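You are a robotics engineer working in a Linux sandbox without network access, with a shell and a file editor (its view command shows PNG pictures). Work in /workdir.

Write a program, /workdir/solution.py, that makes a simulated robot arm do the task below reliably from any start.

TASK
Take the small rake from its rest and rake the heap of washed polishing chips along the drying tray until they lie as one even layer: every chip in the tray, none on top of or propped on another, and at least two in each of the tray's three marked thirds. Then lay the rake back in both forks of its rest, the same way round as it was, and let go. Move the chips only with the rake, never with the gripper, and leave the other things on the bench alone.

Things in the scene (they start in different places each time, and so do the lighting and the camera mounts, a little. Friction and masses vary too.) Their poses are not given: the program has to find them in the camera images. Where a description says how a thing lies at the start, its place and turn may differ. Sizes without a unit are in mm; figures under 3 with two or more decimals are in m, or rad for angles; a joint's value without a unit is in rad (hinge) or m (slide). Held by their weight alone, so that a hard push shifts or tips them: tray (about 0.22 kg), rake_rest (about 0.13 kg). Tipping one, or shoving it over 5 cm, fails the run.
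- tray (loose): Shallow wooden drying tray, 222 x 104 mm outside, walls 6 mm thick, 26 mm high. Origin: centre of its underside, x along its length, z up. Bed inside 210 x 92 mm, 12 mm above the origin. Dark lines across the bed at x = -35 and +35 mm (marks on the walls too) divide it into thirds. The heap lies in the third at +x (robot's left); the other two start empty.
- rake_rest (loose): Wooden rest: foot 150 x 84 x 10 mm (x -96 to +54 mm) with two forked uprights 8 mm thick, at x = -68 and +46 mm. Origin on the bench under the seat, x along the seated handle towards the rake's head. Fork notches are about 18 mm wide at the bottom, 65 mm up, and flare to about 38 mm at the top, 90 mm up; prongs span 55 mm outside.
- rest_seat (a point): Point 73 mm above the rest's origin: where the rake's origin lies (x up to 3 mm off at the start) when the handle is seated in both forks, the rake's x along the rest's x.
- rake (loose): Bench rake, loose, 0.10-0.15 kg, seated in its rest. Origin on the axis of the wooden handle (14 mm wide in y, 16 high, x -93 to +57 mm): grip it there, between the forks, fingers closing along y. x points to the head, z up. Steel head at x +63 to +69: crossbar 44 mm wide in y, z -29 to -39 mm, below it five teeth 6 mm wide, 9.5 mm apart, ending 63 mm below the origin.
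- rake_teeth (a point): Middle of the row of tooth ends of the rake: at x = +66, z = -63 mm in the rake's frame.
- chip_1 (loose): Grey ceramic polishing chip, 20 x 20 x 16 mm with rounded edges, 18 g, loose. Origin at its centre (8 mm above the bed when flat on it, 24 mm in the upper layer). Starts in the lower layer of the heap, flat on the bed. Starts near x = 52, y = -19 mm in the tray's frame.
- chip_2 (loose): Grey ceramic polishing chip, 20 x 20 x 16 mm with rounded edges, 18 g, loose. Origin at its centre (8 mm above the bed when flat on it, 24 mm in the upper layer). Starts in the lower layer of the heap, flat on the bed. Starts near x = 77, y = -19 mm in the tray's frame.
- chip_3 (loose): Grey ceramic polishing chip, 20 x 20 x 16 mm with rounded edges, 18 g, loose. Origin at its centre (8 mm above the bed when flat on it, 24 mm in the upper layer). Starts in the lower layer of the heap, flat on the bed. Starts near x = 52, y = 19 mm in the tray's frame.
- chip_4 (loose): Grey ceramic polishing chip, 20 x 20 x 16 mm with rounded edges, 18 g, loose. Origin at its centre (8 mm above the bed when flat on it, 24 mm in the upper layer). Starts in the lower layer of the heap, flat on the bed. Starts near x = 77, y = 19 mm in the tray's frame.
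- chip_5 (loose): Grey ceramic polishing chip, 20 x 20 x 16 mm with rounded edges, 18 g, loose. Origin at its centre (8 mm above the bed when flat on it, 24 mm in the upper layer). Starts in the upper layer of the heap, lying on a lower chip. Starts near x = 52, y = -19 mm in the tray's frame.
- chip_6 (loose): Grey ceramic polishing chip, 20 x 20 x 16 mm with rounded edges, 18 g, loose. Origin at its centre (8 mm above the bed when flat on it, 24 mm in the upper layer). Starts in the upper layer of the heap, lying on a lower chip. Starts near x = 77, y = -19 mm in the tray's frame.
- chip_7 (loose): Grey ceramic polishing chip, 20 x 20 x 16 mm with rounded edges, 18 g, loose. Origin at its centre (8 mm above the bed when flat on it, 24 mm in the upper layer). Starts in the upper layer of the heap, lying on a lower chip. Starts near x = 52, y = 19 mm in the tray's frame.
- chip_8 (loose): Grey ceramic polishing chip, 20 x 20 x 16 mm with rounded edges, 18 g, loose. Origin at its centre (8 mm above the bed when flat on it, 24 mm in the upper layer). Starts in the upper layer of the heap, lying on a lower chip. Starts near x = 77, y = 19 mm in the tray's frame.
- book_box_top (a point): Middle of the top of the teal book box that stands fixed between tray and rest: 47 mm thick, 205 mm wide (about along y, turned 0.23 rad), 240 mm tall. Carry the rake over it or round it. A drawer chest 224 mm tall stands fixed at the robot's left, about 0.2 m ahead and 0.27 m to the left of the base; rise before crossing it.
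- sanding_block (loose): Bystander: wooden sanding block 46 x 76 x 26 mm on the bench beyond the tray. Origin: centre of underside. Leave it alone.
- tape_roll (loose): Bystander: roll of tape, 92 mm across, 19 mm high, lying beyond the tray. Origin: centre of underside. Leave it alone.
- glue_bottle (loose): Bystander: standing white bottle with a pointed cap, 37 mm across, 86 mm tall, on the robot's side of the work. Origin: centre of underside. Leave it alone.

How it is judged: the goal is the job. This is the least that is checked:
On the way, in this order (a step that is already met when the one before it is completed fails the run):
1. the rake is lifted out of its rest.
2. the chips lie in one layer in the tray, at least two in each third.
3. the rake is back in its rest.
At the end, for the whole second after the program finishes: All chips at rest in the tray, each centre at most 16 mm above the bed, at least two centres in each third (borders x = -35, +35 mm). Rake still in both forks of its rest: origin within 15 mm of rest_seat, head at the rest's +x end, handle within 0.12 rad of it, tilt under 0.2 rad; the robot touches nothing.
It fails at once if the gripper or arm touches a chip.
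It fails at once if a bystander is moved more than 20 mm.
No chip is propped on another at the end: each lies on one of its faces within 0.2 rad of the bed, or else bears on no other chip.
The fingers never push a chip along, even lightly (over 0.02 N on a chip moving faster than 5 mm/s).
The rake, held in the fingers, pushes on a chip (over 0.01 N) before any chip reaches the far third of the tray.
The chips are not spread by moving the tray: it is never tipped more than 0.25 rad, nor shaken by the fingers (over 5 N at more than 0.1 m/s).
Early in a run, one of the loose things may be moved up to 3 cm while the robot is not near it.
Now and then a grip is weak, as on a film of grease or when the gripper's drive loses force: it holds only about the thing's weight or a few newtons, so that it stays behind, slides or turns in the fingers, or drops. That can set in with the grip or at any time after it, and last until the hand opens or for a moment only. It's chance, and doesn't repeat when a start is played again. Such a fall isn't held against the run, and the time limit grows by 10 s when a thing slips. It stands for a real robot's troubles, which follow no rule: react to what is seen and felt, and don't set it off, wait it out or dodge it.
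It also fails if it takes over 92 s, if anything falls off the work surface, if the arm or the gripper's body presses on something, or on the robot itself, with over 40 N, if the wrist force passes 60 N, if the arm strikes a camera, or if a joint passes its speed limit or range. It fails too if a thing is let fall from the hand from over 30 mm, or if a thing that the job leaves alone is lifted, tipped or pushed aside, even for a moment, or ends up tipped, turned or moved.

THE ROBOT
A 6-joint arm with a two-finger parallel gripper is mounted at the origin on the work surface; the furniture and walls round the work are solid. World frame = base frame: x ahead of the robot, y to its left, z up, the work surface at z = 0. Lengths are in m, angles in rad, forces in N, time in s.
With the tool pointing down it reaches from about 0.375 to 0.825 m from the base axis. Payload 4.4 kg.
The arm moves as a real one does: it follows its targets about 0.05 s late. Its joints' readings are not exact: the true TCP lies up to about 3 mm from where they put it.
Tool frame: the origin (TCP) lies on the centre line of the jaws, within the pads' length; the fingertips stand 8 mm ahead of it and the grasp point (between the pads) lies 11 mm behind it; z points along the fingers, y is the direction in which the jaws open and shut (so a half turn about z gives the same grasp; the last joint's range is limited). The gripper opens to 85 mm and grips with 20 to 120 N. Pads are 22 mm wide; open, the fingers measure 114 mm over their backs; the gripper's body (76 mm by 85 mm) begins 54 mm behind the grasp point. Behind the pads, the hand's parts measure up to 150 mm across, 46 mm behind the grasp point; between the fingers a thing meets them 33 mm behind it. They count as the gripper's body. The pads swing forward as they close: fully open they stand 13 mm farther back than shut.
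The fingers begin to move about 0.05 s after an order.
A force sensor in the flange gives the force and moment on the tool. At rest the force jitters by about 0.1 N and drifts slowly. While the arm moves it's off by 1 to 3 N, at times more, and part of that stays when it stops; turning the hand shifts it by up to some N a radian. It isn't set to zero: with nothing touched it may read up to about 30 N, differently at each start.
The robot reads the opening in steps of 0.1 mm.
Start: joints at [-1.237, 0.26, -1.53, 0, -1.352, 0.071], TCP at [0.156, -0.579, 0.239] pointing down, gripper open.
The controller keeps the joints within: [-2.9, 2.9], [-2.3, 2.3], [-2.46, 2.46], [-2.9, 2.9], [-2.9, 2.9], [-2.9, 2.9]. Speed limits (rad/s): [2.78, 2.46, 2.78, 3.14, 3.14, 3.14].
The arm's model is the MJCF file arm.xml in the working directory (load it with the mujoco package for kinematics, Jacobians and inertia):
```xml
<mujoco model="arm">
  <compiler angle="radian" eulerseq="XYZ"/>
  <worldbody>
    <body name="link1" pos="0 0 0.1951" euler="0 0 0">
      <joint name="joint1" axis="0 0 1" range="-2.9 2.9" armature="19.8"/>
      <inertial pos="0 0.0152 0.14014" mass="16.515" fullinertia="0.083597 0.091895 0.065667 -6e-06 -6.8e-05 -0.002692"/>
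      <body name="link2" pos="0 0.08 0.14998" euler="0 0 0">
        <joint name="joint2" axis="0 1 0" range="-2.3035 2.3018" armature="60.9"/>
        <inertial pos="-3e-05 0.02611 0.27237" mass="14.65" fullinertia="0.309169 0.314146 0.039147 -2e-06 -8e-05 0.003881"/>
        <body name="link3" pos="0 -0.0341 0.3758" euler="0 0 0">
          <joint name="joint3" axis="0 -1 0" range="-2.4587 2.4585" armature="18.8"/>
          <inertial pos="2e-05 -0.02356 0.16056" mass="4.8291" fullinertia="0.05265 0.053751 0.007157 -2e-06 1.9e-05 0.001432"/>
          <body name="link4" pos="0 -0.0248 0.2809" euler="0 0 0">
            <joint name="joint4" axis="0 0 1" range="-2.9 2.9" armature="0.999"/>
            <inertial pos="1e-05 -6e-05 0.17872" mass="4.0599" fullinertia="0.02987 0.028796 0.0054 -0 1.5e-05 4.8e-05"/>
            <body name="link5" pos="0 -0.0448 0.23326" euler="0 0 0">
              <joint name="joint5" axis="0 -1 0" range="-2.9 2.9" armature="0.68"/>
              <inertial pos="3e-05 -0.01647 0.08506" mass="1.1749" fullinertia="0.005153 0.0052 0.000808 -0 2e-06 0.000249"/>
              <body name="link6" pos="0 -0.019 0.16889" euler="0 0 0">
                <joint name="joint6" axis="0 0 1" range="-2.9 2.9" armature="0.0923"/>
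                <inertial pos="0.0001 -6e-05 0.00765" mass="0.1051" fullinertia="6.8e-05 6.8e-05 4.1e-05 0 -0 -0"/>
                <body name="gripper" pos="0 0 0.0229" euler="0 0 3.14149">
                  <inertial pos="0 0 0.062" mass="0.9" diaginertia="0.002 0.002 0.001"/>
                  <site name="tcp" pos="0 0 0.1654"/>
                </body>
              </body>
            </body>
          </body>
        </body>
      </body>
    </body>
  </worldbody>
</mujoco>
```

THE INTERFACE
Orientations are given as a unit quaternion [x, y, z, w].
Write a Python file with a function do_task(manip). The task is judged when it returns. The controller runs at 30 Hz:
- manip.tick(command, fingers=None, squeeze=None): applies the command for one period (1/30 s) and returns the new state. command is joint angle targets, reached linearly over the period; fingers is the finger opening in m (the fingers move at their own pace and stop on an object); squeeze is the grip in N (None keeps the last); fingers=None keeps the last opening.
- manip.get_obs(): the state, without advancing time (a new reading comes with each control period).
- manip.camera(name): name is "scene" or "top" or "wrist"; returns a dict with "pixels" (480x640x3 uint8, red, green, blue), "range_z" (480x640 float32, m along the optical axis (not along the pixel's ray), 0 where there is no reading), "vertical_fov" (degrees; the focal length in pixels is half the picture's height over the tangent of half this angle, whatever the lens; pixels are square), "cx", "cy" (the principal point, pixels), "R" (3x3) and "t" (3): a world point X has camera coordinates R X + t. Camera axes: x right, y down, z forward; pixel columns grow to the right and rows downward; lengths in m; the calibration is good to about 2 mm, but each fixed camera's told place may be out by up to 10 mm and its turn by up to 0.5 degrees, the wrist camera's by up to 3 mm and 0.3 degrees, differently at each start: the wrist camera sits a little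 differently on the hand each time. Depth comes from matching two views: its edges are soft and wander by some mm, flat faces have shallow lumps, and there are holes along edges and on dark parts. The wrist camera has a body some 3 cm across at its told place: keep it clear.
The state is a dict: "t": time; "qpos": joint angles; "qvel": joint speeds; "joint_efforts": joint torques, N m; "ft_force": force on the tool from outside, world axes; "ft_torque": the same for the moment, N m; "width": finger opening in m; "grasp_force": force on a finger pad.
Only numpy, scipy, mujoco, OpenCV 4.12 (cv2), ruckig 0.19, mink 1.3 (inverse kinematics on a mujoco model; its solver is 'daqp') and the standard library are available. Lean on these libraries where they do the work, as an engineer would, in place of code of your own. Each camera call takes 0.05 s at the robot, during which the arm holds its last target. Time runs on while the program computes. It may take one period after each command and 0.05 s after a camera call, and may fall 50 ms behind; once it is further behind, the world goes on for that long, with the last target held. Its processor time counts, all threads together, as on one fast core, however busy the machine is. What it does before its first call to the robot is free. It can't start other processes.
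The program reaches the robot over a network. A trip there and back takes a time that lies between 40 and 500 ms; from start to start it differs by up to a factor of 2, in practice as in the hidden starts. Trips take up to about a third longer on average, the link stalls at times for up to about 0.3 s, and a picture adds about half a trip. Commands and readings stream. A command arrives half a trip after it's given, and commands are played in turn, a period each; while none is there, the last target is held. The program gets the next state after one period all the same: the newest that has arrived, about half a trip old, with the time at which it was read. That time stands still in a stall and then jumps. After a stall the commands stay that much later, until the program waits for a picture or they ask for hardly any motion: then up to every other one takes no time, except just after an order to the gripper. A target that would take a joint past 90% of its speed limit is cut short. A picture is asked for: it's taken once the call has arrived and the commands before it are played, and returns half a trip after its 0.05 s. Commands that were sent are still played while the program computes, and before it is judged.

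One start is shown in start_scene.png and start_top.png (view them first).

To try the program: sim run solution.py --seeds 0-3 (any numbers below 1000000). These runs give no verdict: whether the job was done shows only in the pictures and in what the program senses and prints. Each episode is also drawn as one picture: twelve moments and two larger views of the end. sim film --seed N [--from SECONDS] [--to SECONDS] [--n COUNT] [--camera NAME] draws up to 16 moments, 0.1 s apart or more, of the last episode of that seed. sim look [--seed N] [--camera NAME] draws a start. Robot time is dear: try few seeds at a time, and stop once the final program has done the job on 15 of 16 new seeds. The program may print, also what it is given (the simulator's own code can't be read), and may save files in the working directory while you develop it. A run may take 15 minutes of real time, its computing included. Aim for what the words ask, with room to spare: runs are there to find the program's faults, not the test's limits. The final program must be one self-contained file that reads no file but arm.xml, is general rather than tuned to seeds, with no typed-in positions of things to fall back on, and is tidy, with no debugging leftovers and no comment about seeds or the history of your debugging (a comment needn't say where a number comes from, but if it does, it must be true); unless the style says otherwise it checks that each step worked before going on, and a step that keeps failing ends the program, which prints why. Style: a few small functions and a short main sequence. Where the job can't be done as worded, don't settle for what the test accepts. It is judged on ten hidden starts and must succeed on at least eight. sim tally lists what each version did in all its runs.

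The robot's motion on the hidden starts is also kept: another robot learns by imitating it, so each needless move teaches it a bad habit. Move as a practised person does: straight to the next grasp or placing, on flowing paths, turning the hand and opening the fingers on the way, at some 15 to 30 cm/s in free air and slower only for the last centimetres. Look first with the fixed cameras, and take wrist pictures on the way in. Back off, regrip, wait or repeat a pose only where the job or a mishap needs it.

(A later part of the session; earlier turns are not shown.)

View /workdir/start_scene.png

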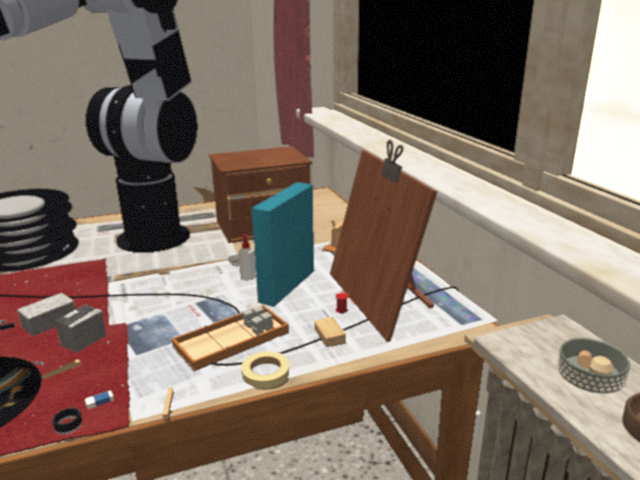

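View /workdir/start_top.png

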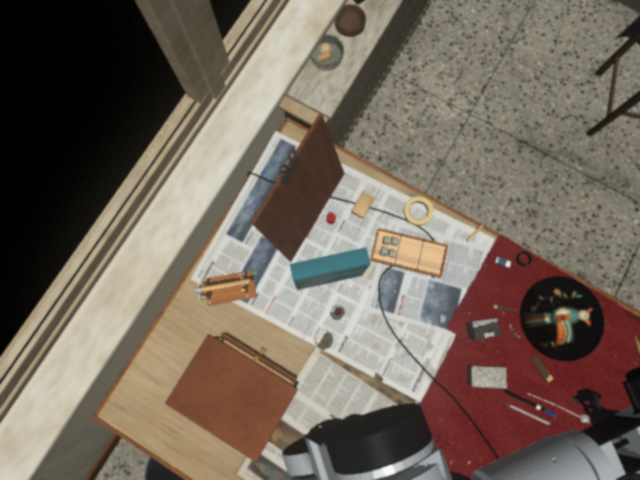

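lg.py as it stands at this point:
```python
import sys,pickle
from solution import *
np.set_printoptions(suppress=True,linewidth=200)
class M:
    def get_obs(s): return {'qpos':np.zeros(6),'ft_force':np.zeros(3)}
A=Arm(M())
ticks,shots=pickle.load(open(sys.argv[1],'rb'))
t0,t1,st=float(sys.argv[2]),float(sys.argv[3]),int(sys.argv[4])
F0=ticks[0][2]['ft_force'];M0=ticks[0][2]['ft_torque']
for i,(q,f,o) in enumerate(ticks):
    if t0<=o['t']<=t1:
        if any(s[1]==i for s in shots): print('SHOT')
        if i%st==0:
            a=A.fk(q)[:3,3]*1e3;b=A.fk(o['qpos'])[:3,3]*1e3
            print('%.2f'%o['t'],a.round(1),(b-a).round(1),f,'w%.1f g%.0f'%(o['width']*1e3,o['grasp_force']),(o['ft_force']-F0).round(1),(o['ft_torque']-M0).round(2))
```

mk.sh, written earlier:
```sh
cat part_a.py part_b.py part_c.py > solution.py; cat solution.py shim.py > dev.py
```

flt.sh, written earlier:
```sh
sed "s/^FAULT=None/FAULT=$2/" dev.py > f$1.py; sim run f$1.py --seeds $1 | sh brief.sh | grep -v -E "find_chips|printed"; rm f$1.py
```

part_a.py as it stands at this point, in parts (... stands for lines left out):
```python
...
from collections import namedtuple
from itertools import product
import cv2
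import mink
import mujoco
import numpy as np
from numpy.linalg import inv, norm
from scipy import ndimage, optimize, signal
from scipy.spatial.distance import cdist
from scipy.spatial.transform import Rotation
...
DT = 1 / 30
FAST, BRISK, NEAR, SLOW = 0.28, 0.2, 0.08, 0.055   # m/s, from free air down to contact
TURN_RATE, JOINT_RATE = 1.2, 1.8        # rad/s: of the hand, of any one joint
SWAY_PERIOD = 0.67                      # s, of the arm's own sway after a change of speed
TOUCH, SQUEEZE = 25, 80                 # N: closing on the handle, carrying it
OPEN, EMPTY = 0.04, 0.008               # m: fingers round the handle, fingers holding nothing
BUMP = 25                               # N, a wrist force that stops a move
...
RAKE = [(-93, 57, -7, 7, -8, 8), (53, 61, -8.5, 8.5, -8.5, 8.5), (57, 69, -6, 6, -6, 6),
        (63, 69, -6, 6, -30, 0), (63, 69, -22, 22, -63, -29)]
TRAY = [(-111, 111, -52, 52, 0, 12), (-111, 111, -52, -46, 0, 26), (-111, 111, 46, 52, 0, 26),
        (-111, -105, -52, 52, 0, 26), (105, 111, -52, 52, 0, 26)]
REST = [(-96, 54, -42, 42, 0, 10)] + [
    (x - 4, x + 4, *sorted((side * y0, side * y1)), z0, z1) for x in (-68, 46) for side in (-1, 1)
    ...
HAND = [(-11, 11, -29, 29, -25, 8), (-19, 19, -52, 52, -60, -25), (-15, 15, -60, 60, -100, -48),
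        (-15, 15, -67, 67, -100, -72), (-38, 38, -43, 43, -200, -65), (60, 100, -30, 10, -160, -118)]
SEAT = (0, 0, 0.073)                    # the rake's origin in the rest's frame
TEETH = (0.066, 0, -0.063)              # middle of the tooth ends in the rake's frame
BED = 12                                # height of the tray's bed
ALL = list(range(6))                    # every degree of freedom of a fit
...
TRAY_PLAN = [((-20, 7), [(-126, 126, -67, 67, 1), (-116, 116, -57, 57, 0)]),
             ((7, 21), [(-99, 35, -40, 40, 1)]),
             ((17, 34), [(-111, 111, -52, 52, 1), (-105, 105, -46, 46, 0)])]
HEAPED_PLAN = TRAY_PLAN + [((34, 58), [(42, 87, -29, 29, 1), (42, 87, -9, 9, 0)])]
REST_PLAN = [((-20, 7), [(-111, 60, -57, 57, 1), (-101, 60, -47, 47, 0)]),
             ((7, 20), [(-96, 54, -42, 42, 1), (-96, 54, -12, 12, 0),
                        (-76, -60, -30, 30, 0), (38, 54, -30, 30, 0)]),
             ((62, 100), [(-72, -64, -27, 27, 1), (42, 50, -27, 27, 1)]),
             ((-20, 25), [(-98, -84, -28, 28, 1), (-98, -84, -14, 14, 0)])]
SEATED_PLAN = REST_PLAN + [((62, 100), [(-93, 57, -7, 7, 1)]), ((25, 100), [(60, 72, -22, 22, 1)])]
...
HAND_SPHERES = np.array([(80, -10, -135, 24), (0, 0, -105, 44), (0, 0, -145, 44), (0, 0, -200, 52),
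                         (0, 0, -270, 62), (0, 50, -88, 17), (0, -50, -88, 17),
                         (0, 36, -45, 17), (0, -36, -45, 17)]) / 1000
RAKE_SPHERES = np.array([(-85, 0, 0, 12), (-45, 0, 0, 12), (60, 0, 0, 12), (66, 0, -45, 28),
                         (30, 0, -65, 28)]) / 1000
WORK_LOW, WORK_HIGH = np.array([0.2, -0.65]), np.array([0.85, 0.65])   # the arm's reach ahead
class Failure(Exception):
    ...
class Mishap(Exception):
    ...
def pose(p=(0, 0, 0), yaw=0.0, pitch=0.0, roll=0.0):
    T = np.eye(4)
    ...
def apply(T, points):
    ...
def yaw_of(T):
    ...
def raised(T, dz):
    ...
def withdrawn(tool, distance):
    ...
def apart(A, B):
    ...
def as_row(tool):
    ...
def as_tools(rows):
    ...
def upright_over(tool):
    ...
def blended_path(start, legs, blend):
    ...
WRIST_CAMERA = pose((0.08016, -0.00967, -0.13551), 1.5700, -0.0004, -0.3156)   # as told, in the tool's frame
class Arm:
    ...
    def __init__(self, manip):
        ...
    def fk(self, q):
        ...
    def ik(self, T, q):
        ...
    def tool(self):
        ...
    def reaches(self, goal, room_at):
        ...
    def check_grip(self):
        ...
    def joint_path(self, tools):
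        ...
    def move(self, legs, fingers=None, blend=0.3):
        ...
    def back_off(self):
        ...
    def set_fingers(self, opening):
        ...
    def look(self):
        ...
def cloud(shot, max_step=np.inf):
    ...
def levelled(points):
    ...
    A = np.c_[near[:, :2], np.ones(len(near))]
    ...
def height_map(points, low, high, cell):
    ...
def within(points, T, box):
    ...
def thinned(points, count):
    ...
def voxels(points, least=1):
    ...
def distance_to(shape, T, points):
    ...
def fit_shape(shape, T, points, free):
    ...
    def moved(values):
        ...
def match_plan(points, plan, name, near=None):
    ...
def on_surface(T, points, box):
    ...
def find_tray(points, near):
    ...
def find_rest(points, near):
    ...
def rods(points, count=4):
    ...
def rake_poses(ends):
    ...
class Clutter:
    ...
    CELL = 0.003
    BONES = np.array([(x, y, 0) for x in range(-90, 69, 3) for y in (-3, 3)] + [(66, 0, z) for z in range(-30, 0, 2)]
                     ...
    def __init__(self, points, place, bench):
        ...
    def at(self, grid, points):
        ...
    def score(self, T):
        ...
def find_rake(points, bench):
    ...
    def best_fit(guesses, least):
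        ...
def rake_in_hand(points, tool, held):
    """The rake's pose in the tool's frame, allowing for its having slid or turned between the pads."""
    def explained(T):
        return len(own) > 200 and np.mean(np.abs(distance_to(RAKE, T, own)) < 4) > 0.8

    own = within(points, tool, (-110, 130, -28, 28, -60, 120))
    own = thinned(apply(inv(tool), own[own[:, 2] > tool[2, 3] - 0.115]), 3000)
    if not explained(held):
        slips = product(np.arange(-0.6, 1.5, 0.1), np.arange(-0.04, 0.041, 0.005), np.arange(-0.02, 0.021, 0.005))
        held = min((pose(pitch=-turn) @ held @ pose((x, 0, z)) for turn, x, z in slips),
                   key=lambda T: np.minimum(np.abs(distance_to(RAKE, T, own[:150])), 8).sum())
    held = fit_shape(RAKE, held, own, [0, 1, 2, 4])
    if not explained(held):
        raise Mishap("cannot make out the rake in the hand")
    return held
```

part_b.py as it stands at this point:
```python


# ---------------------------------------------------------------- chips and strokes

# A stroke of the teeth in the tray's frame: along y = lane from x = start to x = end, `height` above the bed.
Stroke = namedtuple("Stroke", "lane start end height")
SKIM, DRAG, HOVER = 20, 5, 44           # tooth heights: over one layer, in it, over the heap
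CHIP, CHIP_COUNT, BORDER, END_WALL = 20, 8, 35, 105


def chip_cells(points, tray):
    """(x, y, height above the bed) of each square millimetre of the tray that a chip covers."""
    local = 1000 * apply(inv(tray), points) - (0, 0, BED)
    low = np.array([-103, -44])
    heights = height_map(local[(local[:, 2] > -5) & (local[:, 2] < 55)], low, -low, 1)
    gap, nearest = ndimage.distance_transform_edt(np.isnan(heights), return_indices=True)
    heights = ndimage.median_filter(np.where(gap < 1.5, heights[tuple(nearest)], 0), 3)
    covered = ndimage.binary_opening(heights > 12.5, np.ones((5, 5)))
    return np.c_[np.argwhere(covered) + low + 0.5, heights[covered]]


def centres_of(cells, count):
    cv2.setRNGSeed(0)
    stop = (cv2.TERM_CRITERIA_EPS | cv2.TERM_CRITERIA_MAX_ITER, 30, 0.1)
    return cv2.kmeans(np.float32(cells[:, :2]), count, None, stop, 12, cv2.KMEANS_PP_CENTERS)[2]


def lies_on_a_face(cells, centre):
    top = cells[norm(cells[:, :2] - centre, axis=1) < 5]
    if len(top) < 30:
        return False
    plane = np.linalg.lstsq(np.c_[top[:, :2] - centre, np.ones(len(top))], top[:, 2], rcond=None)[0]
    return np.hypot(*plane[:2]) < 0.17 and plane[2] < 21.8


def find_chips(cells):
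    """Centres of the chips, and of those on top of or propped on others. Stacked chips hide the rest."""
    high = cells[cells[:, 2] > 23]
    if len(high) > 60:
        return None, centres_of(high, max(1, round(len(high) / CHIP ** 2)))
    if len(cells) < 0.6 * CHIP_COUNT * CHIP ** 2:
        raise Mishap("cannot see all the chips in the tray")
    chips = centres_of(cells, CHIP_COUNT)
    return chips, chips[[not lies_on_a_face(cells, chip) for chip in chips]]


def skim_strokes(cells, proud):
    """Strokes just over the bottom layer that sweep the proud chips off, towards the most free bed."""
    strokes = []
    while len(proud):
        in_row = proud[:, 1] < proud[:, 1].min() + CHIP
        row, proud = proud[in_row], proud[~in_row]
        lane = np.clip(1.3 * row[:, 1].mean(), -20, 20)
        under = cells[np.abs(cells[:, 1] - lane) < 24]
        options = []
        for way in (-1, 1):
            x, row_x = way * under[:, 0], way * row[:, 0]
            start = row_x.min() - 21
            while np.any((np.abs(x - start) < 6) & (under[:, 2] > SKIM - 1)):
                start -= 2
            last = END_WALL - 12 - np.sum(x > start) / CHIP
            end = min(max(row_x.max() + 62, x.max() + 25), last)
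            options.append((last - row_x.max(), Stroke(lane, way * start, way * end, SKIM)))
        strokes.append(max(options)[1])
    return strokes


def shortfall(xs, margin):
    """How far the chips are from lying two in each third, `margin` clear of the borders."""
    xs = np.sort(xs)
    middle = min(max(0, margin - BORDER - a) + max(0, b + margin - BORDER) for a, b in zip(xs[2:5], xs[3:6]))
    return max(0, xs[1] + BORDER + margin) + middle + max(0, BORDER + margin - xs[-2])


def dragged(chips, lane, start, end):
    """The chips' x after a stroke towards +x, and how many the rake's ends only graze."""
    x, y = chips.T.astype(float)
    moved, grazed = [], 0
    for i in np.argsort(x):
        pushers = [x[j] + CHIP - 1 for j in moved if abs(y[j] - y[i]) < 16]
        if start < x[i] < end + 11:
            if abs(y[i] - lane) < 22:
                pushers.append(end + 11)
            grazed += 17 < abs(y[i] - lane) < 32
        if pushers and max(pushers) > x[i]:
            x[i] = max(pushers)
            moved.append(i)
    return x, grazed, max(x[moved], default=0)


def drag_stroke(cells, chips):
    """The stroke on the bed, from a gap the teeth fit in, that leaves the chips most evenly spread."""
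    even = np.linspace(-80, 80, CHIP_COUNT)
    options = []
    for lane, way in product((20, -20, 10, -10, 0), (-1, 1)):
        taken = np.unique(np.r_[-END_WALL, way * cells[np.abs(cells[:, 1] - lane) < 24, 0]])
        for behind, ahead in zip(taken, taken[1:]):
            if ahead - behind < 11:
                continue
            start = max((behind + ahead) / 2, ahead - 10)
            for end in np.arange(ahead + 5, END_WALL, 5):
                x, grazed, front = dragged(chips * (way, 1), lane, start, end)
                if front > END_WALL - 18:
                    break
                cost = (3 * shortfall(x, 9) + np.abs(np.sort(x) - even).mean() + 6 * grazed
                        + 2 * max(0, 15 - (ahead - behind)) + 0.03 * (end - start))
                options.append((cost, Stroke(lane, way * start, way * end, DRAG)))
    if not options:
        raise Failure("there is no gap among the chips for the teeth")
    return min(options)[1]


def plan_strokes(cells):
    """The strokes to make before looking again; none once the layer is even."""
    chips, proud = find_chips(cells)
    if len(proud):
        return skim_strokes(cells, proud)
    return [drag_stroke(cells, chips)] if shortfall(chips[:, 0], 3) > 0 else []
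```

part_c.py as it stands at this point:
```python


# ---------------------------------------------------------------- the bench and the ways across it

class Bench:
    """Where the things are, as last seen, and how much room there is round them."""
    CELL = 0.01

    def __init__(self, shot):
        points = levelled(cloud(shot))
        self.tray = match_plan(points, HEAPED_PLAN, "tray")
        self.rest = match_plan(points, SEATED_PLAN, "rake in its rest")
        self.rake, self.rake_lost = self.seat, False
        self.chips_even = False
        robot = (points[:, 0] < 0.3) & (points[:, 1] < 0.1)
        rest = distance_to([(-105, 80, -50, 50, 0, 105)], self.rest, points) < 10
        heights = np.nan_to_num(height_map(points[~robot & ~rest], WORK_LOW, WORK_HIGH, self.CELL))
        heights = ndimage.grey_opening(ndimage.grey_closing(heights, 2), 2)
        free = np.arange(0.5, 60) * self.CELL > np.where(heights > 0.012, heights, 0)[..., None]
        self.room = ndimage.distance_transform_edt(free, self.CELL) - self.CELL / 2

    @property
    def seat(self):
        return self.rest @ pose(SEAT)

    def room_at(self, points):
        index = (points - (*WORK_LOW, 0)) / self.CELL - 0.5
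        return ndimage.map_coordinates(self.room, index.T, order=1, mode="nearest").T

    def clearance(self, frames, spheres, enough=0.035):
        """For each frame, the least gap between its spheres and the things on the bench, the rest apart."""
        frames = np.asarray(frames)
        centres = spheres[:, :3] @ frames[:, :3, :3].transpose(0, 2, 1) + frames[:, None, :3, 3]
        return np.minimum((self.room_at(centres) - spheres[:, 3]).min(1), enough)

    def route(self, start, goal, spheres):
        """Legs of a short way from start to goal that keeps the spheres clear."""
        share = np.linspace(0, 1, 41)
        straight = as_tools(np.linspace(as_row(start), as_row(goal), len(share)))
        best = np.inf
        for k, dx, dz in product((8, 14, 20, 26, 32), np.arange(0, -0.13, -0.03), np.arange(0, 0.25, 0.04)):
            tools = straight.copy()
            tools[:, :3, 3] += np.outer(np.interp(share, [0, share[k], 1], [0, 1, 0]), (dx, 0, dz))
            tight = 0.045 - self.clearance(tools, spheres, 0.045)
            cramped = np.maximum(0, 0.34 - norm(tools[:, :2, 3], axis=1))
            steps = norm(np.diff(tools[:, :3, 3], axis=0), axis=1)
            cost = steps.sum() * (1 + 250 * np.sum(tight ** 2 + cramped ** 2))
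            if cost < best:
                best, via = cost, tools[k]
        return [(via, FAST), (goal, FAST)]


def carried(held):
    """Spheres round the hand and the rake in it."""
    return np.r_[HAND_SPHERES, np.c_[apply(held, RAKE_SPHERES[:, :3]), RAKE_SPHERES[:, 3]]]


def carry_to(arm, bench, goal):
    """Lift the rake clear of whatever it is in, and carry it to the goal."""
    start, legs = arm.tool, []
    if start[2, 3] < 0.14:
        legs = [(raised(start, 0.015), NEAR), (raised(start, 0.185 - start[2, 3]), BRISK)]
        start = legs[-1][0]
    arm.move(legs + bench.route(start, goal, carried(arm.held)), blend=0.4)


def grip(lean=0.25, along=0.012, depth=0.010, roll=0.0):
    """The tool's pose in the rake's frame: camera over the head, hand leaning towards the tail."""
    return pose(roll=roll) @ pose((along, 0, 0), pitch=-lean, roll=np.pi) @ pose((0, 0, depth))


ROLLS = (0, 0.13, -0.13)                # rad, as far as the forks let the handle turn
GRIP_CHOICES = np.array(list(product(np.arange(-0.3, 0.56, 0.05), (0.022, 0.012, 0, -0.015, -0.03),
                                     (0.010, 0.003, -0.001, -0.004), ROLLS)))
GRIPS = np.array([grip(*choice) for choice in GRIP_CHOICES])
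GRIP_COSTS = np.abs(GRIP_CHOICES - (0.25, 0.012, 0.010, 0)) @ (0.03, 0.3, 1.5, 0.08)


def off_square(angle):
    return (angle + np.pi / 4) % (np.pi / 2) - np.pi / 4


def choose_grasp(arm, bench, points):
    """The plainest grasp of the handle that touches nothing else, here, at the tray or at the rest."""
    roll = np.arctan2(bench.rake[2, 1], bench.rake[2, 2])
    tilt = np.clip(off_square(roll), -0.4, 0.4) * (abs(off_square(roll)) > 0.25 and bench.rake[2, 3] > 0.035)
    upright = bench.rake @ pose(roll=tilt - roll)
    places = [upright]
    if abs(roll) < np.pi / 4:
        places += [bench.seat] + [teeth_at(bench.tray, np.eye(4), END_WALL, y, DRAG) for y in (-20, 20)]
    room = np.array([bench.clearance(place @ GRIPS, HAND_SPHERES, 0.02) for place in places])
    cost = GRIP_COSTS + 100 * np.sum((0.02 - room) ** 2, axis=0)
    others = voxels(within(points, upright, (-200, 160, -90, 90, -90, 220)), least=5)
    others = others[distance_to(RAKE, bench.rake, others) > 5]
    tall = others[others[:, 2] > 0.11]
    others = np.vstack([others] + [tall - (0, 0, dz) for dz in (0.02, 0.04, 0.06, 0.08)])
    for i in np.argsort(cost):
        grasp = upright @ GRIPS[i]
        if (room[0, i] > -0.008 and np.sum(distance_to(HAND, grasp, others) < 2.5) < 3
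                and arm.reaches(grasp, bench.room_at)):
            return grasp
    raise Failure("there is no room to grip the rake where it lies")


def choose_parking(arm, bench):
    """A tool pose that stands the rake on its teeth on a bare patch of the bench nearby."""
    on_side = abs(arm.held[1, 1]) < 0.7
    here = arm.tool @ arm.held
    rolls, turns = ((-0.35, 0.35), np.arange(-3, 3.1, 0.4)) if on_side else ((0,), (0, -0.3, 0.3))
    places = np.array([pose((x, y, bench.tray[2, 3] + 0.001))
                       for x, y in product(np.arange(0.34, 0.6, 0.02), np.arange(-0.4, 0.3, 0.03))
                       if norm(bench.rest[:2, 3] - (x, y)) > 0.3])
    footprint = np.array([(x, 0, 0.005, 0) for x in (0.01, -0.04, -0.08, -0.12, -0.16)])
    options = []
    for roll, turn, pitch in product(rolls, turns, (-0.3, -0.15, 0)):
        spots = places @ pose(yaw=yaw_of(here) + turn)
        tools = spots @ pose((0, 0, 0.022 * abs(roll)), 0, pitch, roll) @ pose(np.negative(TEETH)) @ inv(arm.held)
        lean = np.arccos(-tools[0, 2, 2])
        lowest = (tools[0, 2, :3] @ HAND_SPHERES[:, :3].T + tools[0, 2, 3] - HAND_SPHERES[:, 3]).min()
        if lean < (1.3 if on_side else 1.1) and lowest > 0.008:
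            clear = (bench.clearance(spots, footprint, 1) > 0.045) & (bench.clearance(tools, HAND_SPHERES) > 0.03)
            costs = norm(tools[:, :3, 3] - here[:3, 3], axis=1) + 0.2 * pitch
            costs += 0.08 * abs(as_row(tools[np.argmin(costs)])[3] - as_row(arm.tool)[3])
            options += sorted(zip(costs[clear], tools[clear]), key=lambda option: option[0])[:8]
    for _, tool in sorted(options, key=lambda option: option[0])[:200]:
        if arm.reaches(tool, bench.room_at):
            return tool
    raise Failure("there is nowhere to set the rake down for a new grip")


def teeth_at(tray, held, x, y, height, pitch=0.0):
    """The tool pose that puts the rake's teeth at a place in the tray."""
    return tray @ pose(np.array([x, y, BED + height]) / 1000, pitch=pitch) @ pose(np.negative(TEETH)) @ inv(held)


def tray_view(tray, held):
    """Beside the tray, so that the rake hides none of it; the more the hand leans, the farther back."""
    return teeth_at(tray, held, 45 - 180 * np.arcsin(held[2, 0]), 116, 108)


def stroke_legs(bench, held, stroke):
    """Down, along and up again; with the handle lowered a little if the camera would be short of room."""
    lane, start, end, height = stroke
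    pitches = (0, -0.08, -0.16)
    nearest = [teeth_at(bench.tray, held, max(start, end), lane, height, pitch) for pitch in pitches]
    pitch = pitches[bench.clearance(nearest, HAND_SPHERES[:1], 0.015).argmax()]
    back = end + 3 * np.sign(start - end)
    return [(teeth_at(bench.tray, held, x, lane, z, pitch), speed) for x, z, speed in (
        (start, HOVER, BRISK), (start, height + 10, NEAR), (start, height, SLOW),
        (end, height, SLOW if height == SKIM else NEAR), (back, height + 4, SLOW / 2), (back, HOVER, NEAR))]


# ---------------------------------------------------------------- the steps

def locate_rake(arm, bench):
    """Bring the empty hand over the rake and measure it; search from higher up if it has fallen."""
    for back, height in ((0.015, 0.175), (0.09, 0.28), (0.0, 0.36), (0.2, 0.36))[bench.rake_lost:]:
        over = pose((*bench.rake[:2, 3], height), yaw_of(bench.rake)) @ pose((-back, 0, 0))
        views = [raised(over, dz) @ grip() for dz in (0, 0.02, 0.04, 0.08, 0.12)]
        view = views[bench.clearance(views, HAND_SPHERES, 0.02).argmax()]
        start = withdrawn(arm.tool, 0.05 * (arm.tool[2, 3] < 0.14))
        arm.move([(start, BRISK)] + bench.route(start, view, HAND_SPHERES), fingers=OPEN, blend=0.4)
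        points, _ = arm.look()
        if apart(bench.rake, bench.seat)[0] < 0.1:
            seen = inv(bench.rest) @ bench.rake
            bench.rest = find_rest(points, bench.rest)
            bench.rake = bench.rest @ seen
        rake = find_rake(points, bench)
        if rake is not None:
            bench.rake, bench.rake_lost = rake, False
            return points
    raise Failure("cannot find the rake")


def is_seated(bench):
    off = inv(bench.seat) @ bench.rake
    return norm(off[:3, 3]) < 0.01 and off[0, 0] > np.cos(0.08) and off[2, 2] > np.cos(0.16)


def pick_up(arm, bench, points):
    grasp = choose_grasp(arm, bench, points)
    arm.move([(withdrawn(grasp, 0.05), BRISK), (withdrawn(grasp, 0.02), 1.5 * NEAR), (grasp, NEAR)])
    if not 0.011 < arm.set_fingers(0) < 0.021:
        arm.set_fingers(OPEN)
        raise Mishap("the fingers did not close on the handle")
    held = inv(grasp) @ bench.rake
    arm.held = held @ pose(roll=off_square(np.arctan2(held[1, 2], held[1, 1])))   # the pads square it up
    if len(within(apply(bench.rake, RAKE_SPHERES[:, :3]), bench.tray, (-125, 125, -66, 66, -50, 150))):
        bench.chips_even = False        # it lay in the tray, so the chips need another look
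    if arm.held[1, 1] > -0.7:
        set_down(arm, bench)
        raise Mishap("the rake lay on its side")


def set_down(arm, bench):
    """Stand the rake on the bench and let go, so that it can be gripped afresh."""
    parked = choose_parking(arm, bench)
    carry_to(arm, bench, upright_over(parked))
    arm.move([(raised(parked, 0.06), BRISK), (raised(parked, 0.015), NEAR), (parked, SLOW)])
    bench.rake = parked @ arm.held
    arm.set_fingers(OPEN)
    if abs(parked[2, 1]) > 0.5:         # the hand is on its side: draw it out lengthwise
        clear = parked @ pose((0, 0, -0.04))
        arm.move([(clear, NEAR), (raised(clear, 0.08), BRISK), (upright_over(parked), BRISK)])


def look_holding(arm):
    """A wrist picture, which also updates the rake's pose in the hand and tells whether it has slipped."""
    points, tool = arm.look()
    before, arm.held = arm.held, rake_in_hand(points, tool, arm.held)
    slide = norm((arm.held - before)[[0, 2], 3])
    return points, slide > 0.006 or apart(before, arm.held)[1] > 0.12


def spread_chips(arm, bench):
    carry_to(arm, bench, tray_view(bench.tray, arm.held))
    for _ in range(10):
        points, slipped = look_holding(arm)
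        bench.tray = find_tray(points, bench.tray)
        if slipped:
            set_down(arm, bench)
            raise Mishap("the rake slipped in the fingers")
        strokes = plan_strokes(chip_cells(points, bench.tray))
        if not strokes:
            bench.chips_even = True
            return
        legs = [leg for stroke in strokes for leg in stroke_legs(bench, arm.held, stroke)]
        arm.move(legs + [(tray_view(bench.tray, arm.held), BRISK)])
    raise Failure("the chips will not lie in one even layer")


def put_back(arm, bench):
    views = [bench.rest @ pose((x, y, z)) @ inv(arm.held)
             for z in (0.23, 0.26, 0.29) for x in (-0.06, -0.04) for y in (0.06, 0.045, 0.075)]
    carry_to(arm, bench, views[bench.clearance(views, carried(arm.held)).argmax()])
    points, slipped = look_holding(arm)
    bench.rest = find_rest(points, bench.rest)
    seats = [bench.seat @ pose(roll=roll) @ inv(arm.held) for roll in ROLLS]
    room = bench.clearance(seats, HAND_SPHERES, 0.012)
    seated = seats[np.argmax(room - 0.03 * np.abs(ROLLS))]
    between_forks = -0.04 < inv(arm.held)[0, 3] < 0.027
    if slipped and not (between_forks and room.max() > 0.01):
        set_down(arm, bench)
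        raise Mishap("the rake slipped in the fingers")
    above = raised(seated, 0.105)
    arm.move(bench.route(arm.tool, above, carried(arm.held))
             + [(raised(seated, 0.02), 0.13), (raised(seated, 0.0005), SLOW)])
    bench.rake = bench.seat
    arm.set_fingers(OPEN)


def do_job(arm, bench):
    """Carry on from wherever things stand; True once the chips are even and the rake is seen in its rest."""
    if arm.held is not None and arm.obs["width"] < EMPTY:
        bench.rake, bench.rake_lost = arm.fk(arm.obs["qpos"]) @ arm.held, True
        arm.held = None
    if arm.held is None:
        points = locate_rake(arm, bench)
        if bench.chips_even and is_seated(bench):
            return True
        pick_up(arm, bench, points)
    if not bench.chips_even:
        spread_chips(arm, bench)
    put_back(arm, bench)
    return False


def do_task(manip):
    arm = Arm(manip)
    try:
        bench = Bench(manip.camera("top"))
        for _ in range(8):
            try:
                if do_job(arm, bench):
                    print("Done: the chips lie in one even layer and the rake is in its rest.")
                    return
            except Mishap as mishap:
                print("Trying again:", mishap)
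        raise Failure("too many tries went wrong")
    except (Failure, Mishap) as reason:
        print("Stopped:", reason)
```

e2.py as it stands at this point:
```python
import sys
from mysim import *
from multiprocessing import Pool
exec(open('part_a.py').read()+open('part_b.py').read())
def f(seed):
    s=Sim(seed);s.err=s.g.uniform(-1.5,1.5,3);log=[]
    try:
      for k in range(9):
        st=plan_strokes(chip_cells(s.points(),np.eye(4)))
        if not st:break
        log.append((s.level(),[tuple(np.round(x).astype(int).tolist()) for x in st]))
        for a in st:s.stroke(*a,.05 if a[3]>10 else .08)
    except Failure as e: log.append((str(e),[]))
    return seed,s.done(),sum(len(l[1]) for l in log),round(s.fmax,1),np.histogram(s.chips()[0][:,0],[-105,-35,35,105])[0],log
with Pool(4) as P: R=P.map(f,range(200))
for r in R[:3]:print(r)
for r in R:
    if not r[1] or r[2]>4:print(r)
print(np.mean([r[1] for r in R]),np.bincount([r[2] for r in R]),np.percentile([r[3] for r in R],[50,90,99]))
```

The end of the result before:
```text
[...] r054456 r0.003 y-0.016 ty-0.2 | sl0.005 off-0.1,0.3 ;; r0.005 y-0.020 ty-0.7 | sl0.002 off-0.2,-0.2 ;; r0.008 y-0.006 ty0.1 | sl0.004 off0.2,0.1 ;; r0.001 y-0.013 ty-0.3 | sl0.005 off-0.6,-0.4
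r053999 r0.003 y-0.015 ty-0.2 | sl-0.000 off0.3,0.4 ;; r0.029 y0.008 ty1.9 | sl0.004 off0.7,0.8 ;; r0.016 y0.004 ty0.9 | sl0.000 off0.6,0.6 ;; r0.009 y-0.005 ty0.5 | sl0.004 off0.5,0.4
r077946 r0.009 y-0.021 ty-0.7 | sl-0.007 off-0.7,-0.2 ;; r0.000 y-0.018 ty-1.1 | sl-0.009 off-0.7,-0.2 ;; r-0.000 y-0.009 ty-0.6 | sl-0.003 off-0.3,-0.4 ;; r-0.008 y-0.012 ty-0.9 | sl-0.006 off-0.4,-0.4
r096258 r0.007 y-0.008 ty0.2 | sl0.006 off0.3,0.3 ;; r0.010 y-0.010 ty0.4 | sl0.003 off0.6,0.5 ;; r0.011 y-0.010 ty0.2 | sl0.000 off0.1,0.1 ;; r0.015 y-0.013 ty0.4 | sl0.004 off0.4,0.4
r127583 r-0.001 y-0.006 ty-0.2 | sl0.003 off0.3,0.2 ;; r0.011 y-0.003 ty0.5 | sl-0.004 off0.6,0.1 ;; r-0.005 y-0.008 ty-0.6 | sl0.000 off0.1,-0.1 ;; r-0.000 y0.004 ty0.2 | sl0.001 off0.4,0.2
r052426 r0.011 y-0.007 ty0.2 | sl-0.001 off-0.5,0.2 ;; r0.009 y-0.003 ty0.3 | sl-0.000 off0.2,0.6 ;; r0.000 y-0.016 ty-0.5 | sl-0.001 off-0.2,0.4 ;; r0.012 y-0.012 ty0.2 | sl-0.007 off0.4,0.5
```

```bash
cd /workdir; python lg.py data/*_23450.pkl 14.6 17 3 | awk '{print $1,$(NF-8),$(NF-7),$(NF-6),$(NF-5)}' | head -0;  python - <<'E'
import pickle,glob
for n in('23450','23355','23645','23175'):
    t,s=pickle.load(open(glob.glob(f'data/*_{n}.pkl')[0],'rb'))
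    print(n,[(round(x[2]['width']*1e3,1),round(x[2]['grasp_force'])) for x in t[::12] if x[2]['grasp_force']>5][:40])
E
```

```text
23450 [(13.2, 38), (12.9, 62), (12.5, 75), (12.5, 78), (12.5, 78), (12.5, 78), (12.5, 78), (12.5, 78), (12.5, 78), (16.5, 39), (15.2, 60), (14.6, 72), (14.6, 72), (14.6, 72), (14.6, 72), (14.6, 72), (14.6, 72), (14.6, 72), (14.6, 72), (14.6, 72), (14.6, 72)]
23355 [(13.2, 38), (12.9, 62), (12.5, 77), (12.5, 78), (12.5, 78), (12.5, 78), (12.5, 78), (12.5, 78), (12.5, 78), (16.5, 39), (15.2, 60), (14.6, 72), (14.6, 72), (14.6, 72), (14.6, 72), (14.6, 72), (14.6, 72), (14.6, 72), (14.6, 72), (14.6, 72)]
23645 [(13.9, 36), (13.1, 59), (12.8, 78), (12.8, 78), (12.8, 78), (12.8, 78), (12.8, 78), (12.8, 78), (12.8, 78), (12.8, 78), (12.8, 78), (12.8, 78), (12.8, 78), (12.8, 78), (12.8, 78), (12.8, 78), (12.8, 78), (12.8, 78), (12.8, 78), (12.8, 78), (12.8, 78), (12.8, 78), (12.8, 78), (12.8, 78), (12.8, 78), (12.8, 78), (12.8, 78), (12.8, 78), (12.8, 78), (12.8, 78), (12.8, 78), (12.8, 78), (12.8, 78), (12.8, 78), (12.8, 78), (12.8, 78), (12.8, 78), (12.8, 78), (12.8, 78), (12.8, 78)]
23175 [(13.5, 29), (13.2, 44), (12.9, 65), (12.6, 78), (12.6, 78), (12.6, 78), (12.6, 78), (12.6, 78), (12.6, 78), (12.6, 78), (12.6, 78), (12.6, 78), (12.6, 78), (12.6, 78), (12.6, 78), (12.6, 78), (13.5, 30), (13.1, 48), (12.8, 69), (12.6, 78), (12.6, 78), (12.6, 78), (12.6, 78), (12.6, 78), (12.6, 78), (12.6, 78), (12.6, 78), (12.6, 78), (12.6, 78), (12.6, 78), (12.6, 78), (12.6, 78), (12.6, 78), (12.6, 78), (12.6, 78), (12.6, 78), (12.6, 78), (12.6, 78), (12.6, 78), (12.6, 78)]
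```

```bash
cd /workdir; python - <<'E'
s=open('part_a.py').read()
s=s.replace("fit_shape(RAKE, held, own, [0, 1, 2, 4])","fit_shape(RAKE, held, own, [0, 1, 2, 4, 5])")
s=s.replace("fit_shape(RAKE, held, own, [0, 1, 2, 4, 5])","fit_shape(RAKE, held, own, [0, 1, 2, 4, 5])")
open('part_a.py','w').write(s)
s=open('part_b.py').read()
s=s.replace("grazed += 17 < abs(y[i] - lane) < 32","grazed += np.interp(abs(y[i] - lane), (14, 18, 33, 40), (0, 1, 1, 0))")
s=s.replace("and how many the rake's ends only graze.","how many the rake's ends graze, and the farthest moved.")
open('part_b.py','w').write(s)
s=open('part_c.py').read()
s=s.replace("apart(before, arm.held)[1] > 0.12","apart(before, arm.held)[1] > 0.15")
old=s[s.index("    others = voxels(within(points, upright"):s.index("def choose_parking")]
s=s.replace(old,'''    floor = bench.rest[2, 3]
    lowest = ((upright @ GRIPS)[:, 2] @ FINGERTIPS.T).min(1)
    others = voxels(within(points, upright, (-200, 160, -90, 90, -90, 220)), least=5)
    others = others[(distance_to(RAKE, bench.rake, others) > 5) & (others[:, 2] > floor + 0.008)]
    tall = others[others[:, 2] > 0.11]
    others = np.vstack([others] + [tall - (0, 0, dz) for dz in (0.02, 0.04, 0.06, 0.08)])
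    for i in np.argsort(cost):
        grasp = upright @ GRIPS[i]
        if (room[0, i] > -0.008 and lowest[i] > floor + 0.002
                and np.sum(distance_to(HAND, grasp, others) < 2.5) < 3 and arm.reaches(grasp, bench.room_at)):
            return grasp
    raise Failure("there is no room to grip the rake where it lies")


''')
s=s.replace("ROLLS = (0,","FINGERTIPS = np.array([(x, y, 0.008, 1) for x in (-0.011, 0.011) for y in (-0.027, 0.027)])\nROLLS = (0,")
s=s.replace("""    on_side = abs(arm.held[1, 1]) < 0.7""","""    on_side = arm.held[1, 1] > -0.7""")
open('part_c.py','w').write(s)
E
sh mk.sh; python - <<'E'
import re
s=open('/workdir/e2.py').read().replace("range(200)","range(160)");open('/workdir/e2.py','w').write(s)
E
python e2.py | tail -5 | cut -c1-300; sh flt.sh 28 "(100,0.0143,3)"
```

```text
(31, np.True_, 7, np.float64(11.9), array([3, 3, 2]), [(np.False_, [(-20, 98, -11, 20), (20, 102, -12, 20)]), (np.False_, [(16, 43, -36, 20)]), (np.False_, [(16, 43, -36, 20)]), (np.False_, [(16, 43, -38, 20)]), (np.True_, [(17, 38, -45, 20)]), (np.True_, [(20, 96, -8, 5)])])
(51, np.True_, 6, np.float64(18.8), array([3, 2, 3]), [(np.False_, [(-20, 99, -10, 20), (20, 102, -12, 20)]), (np.False_, [(-20, 64, -28, 20), (15, 64, -27, 20)]), (np.False_, [(15, 64, -27, 20)]), (np.True_, [(20, 59, -28, 5)])])
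(55, np.True_, 5, np.float64(11.4), array([3, 3, 2]), [(np.False_, [(-20, 98, -7, 20), (20, 103, -11, 20)]), (np.False_, [(-20, 12, -50, 20), (20, 13, -53, 20)]), (np.True_, [(20, 96, -8, 5)])])
(117, np.True_, 5, np.float64(3.0), array([3, 3, 2]), [(np.False_, [(-20, 99, -11, 20), (20, 98, -10, 20)]), (np.False_, [(-20, 49, -25, 20), (18, 66, -24, 20)]), (np.True_, [(20, 59, -26, 5)])])
1.0 [  0   0   3 132  20   2   2   1] [ 5.3   29.33  41.876]
seed 28: stopped at 92.01 s: out of time (92.01 s, 6.2 s of it while the program computed)
  peaks (forces smoothed over 0.04 s; joint_speed as a share of its limit): {'wrist_N': 9.35, 'joint_speed': 0.65}
      4.9 find_rake [475.5 382.   72.8] [ 1.843 -0.008  0.028]
      4.9 choose_grasp [474.8 384.5  63.2] [ 1.843 -0.258  3.142]
     10.3 FAULT done
    Trying again: the rake has left the fingers
     11.6 find_rake [ 519.9 -231.2    9.4] [ 0.985 -0.008  1.953]
     11.6 choose_grasp [ 525.9 -222.    13.3] [ 0.985 -0.258  3.142]
     14.8 choose_parking [ 447.4 -222.6   71.4] [-1.779 -0.085  1.911]
    Trying again: the rake lay on its side
     25.8 find_rake [ 383.2 -160.     9.4] [-1.263  0.002 -1.96 ]
     25.8 choose_grasp [ 386.6 -170.5   13.3] [-1.263 -0.248  3.142]
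     28.7 choose_parking [ 401.1 -166.8   62.5] [-0.904 -0.231 -1.875]
    Trying again: the rake lay on its side
     38.2 find_rake [ 391.3 -124.2    9.2] [-2.970e-01  1.000e-03 -1.959e+00]
     38.2 choose_grasp [ 402.  -127.5   13.1] [-0.297 -0.199  3.142]
     40.9 choose_parking [ 378.8 -136.1   62.6] [-0.289 -0.215 -1.886]
    Trying again: the rake lay on its side
     49.2 find_rake [349.3 -90.4   9.5] [-0.12  -0.005  1.951]
     49.2 choose_grasp [361.2 -91.8  10.6] [-0.12  -0.005  3.142]
     51.9 choose_parking [ 364.2 -147.9   51.8] [-1.92  -0.3    1.921]
    Trying again: the rake lay on its side
     61.6 find_rake [ 335.2 -123.7    9.5] [-1.881 -0.003  1.944]
     61.6 choose_grasp [ 331.9 -134.2   13.4] [-1.881 -0.253 -3.142]
     64.3 choose_parking [ 355.3 -185.9   62.5] [-1.84  -0.231  1.875]
    Trying again: the rake lay on its side
     72.6 find_rake [ 352.8 -143.1    9.4] [-2.208 -0.004  1.946]
     72.6 choose_grasp [ 346.2 -152.    13.3] [-2.208 -0.254 -3.142]
     75.2 choose_parking [ 375.1 -134.2   62.5] [-2.167 -0.231  1.875]
    Trying again: the rake lay on its side
     83.6 find_rake [380.6 -84.1   9.3] [-2.618 -0.006  1.943]
     83.6 choose_grasp [371.1 -89.6  13.3] [-2.618 -0.256 -3.142]
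     86.2 choose_parking [ 394.4 -152.8   62.5] [-2.577 -0.231  1.875]
    data/r107612_23898.pkl maxdF 11.8
1 run
```

```bash
cd /workdir; sim film --seed 28 --from 34.0 --to 37 --n 16 --camera wrist;  sim film --seed 28 --from 33.5 --to 36.5 --n 12 --camera scene
```

```text
picture: /workdir/pics/part_1_28.png
picture: /workdir/pics/part_2_28.png
```

View /workdir/pics/part_1_28.png

View /workdir/pics/part_2_28.png

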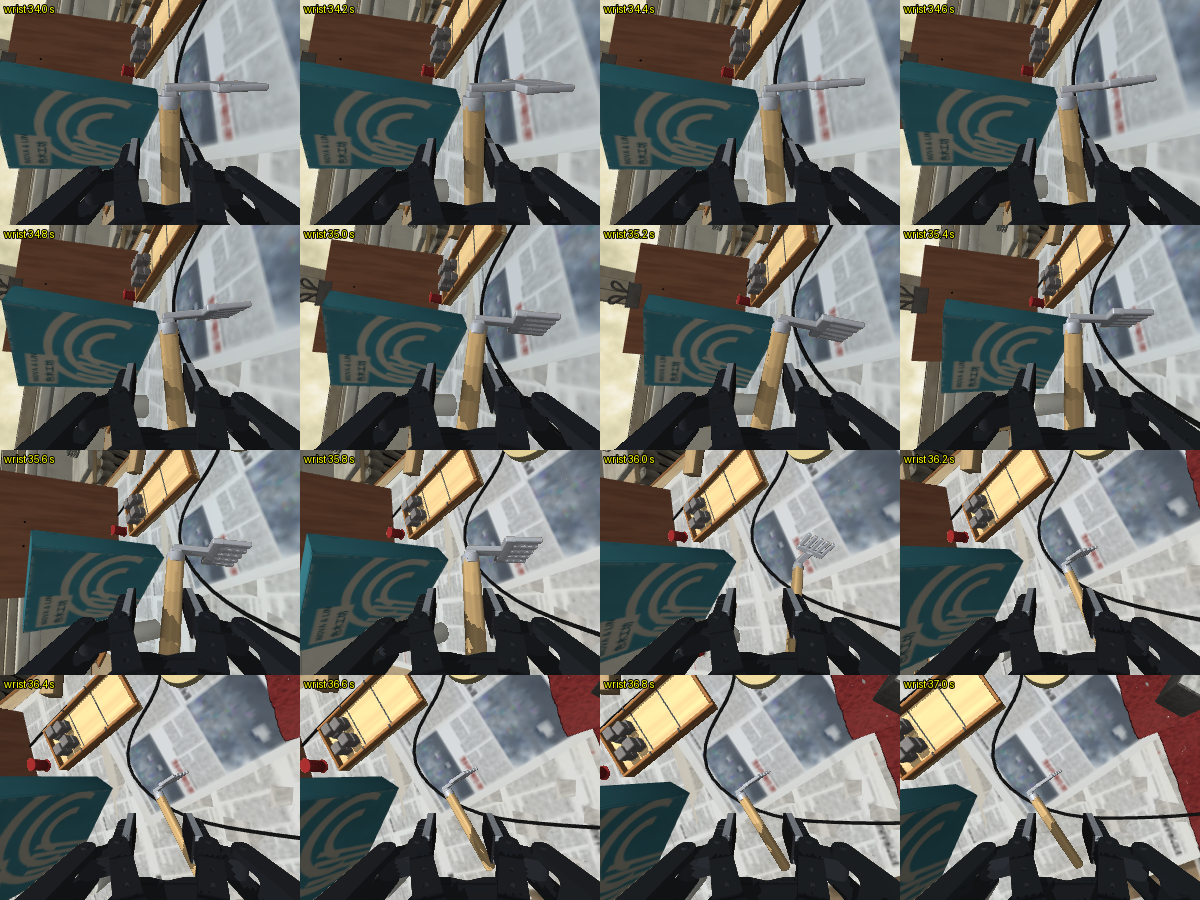

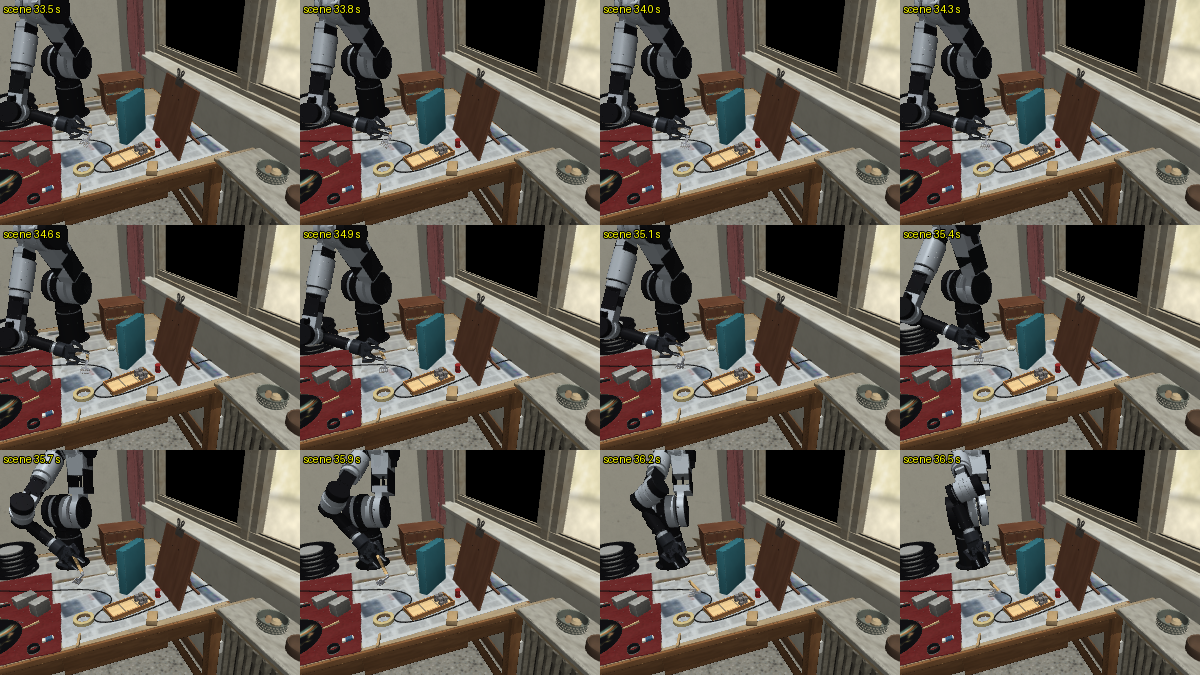

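```bash
cd /workdir; python - <<'E'
s=open('part_c.py').read()
s=s.replace("""    rolls, turns = ((-0.35, 0.35), np.arange(-3, 3.1, 0.4)) if on_side else ((0,), (0, -0.3, 0.3))
""","""    if on_side:                         # nearly upright, on teeth and tail, so that it tips the rest of the way
        stances = product((-0.35, 0.35), np.arange(-3, 3.1, 0.3), (-0.33,))
    else:
        stances = product((0,), (0, -0.3, 0.3), (-0.33, -0.15, 0))
""").replace("in product(rolls, turns, (-0.3, -0.15, 0)):","in stances:").replace("(1.3 if on_side else 1.1)","(1.35 if on_side else 1.1)")
s=s.replace("""    arm.set_fingers(OPEN)
    if abs(parked[2, 1]) > 0.5: ""","""    arm.set_fingers(OPEN + 0.012)
    if abs(parked[2, 1]) > 0.5: """).replace("clear = parked @ pose((0, 0, -0.04))","clear = parked @ pose((0, 0, -0.065))")
s=s.replace("SLOW if height == SKIM else NEAR","NEAR if height == DRAG else SLOW")
old=s[s.index("def do_task"):]
s=s.replace(old,'''def do_task(manip):
    arm, mishaps = Arm(manip), []
    try:
        bench = Bench(manip.camera("top"))
        for _ in range(8):
            try:
                if do_job(arm, bench):
                    print("Done: the chips lie in one even layer and the rake is in its rest.")
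                    return
            except Mishap as mishap:
                mishaps.append(str(mishap))
                if mishaps.count(str(mishap)) == 3:
                    raise Failure(f"for the third time, {mishap}")
                print("Trying again:", mishap)
        raise Failure("the rake is still not seen in its rest after eight tries")
    except (Failure, Mishap) as reason:
        print("Stopped:", reason)
''')
open('part_c.py','w').write(s)
s=open('part_b.py').read()
s=s.replace("""SKIM, DRAG, HOVER = 20, 5, 44           # tooth heights: over one layer, in it, over the heap""","""DRAG, SHAVE, SKIM, HOVER = 5, 18.5, 20, 44   # tooth heights: in the layer, barely over it, over it, over the heap""")
s=s.replace("def skim_strokes(cells, proud):","def skim_strokes(cells, proud, height):").replace("> SKIM - 1","> height - 1").replace("way * end, SKIM)","way * end, height)")
s=s.replace("skim_strokes(cells, proud)","skim_strokes(cells, proud, SKIM if chips is None else SHAVE)")
open('part_b.py','w').write(s)
E
sh mk.sh; python e2.py | tail -3 | cut -c1-300; python t11.py | grep -v turn| cut -c1-150; sh flt.sh 28 "(100,0.0143,3)"
```

```text
(55, np.True_, 5, np.float64(11.4), array([3, 3, 2]), [(np.False_, [(-20, 98, -7, 20), (20, 103, -11, 20)]), (np.False_, [(-20, 12, -50, 18), (20, 13, -53, 18)]), (np.True_, [(20, 96, -8, 5)])])
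(117, np.True_, 5, np.float64(25.2), array([2, 3, 3]), [(np.False_, [(-20, 99, -11, 20), (20, 98, -10, 20)]), (np.False_, [(-20, 49, -25, 18), (18, 66, -24, 18)]), (np.True_, [(20, 23, -46, 5)])])
1.0 [  0   0   3 132  22   3] [ 5.4   29.33  41.876]
r046961 L there is nowhere to set the rake down for a new grip
r046961 R there is nowhere to set the rake down for a new grip
r052426 L there is nowhere to set the rake down for a new grip
r052426 R there is nowhere to set the rake down for a new grip
r053999 L there is nowhere to set the rake down for a new grip
r053999 R there is nowhere to set the rake down for a new grip
r054456 L there is nowhere to set the rake down for a new grip
r054456 R there is nowhere to set the rake down for a new grip
r061422 L there is nowhere to set the rake down for a new grip
r061422 R there is nowhere to set the rake down for a new grip
r077946 L there is nowhere to set the rake down for a new grip
r077946 R there is nowhere to set the rake down for a new grip
r078497 L there is nowhere to set the rake down for a new grip
r078497 R there is nowhere to set the rake down for a new grip
r090682 L there is nowhere to set the rake down for a new grip
r090682 R there is nowhere to set the rake down for a new grip
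r101964 L there is nowhere to set the rake down for a new grip
r101964 R there is nowhere to set the rake down for a new grip
seed 28: ran (33.33 s, 2.94 s of it while the program computed)
  peaks (forces smoothed over 0.04 s; joint_speed as a share of its limit): {'wrist_N': 8.8, 'joint_speed': 0.49}
      4.9 find_rake [475.5 382.   72.8] [ 1.843 -0.008  0.028]
      4.9 choose_grasp [474.8 384.5  63.2] [ 1.843 -0.258  3.142]
     10.3 FAULT done
    Trying again: the rake has left the fingers
     11.6 find_rake [ 538.4 -208.5    9.7] [ 1.63  -0.01  -1.954]
     11.6 choose_grasp [ 537.7 -197.5   13.7] [ 1.63  -0.26   3.142]
     14.7 choose_parking [ 366.3 -172.6   50.3] [ 1.375 -0.405 -1.828]
    Trying again: the rake lay on its side
     24.0 find_rake [ 371.8 -180.5   38.6] [ 1.406 -0.347  0.018]
     24.0 choose_grasp [ 372.8 -174.9   30.4] [ 1.406 -0.597  3.142]
     28.9 rake_in_hand raised Mishap('cannot make out the rake in the hand')
    Trying again: cannot make out the rake in the hand
     30.2 rake_in_hand raised Mishap('cannot make out the rake in the hand')
    Trying again: cannot make out the rake in the hand
     31.5 rake_in_hand raised Mishap('cannot make out the rake in the hand')
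    Stopped: for the third time, cannot make out the rake in the hand
    data/r107612_24025.pkl maxdF 9.9
1 run
```

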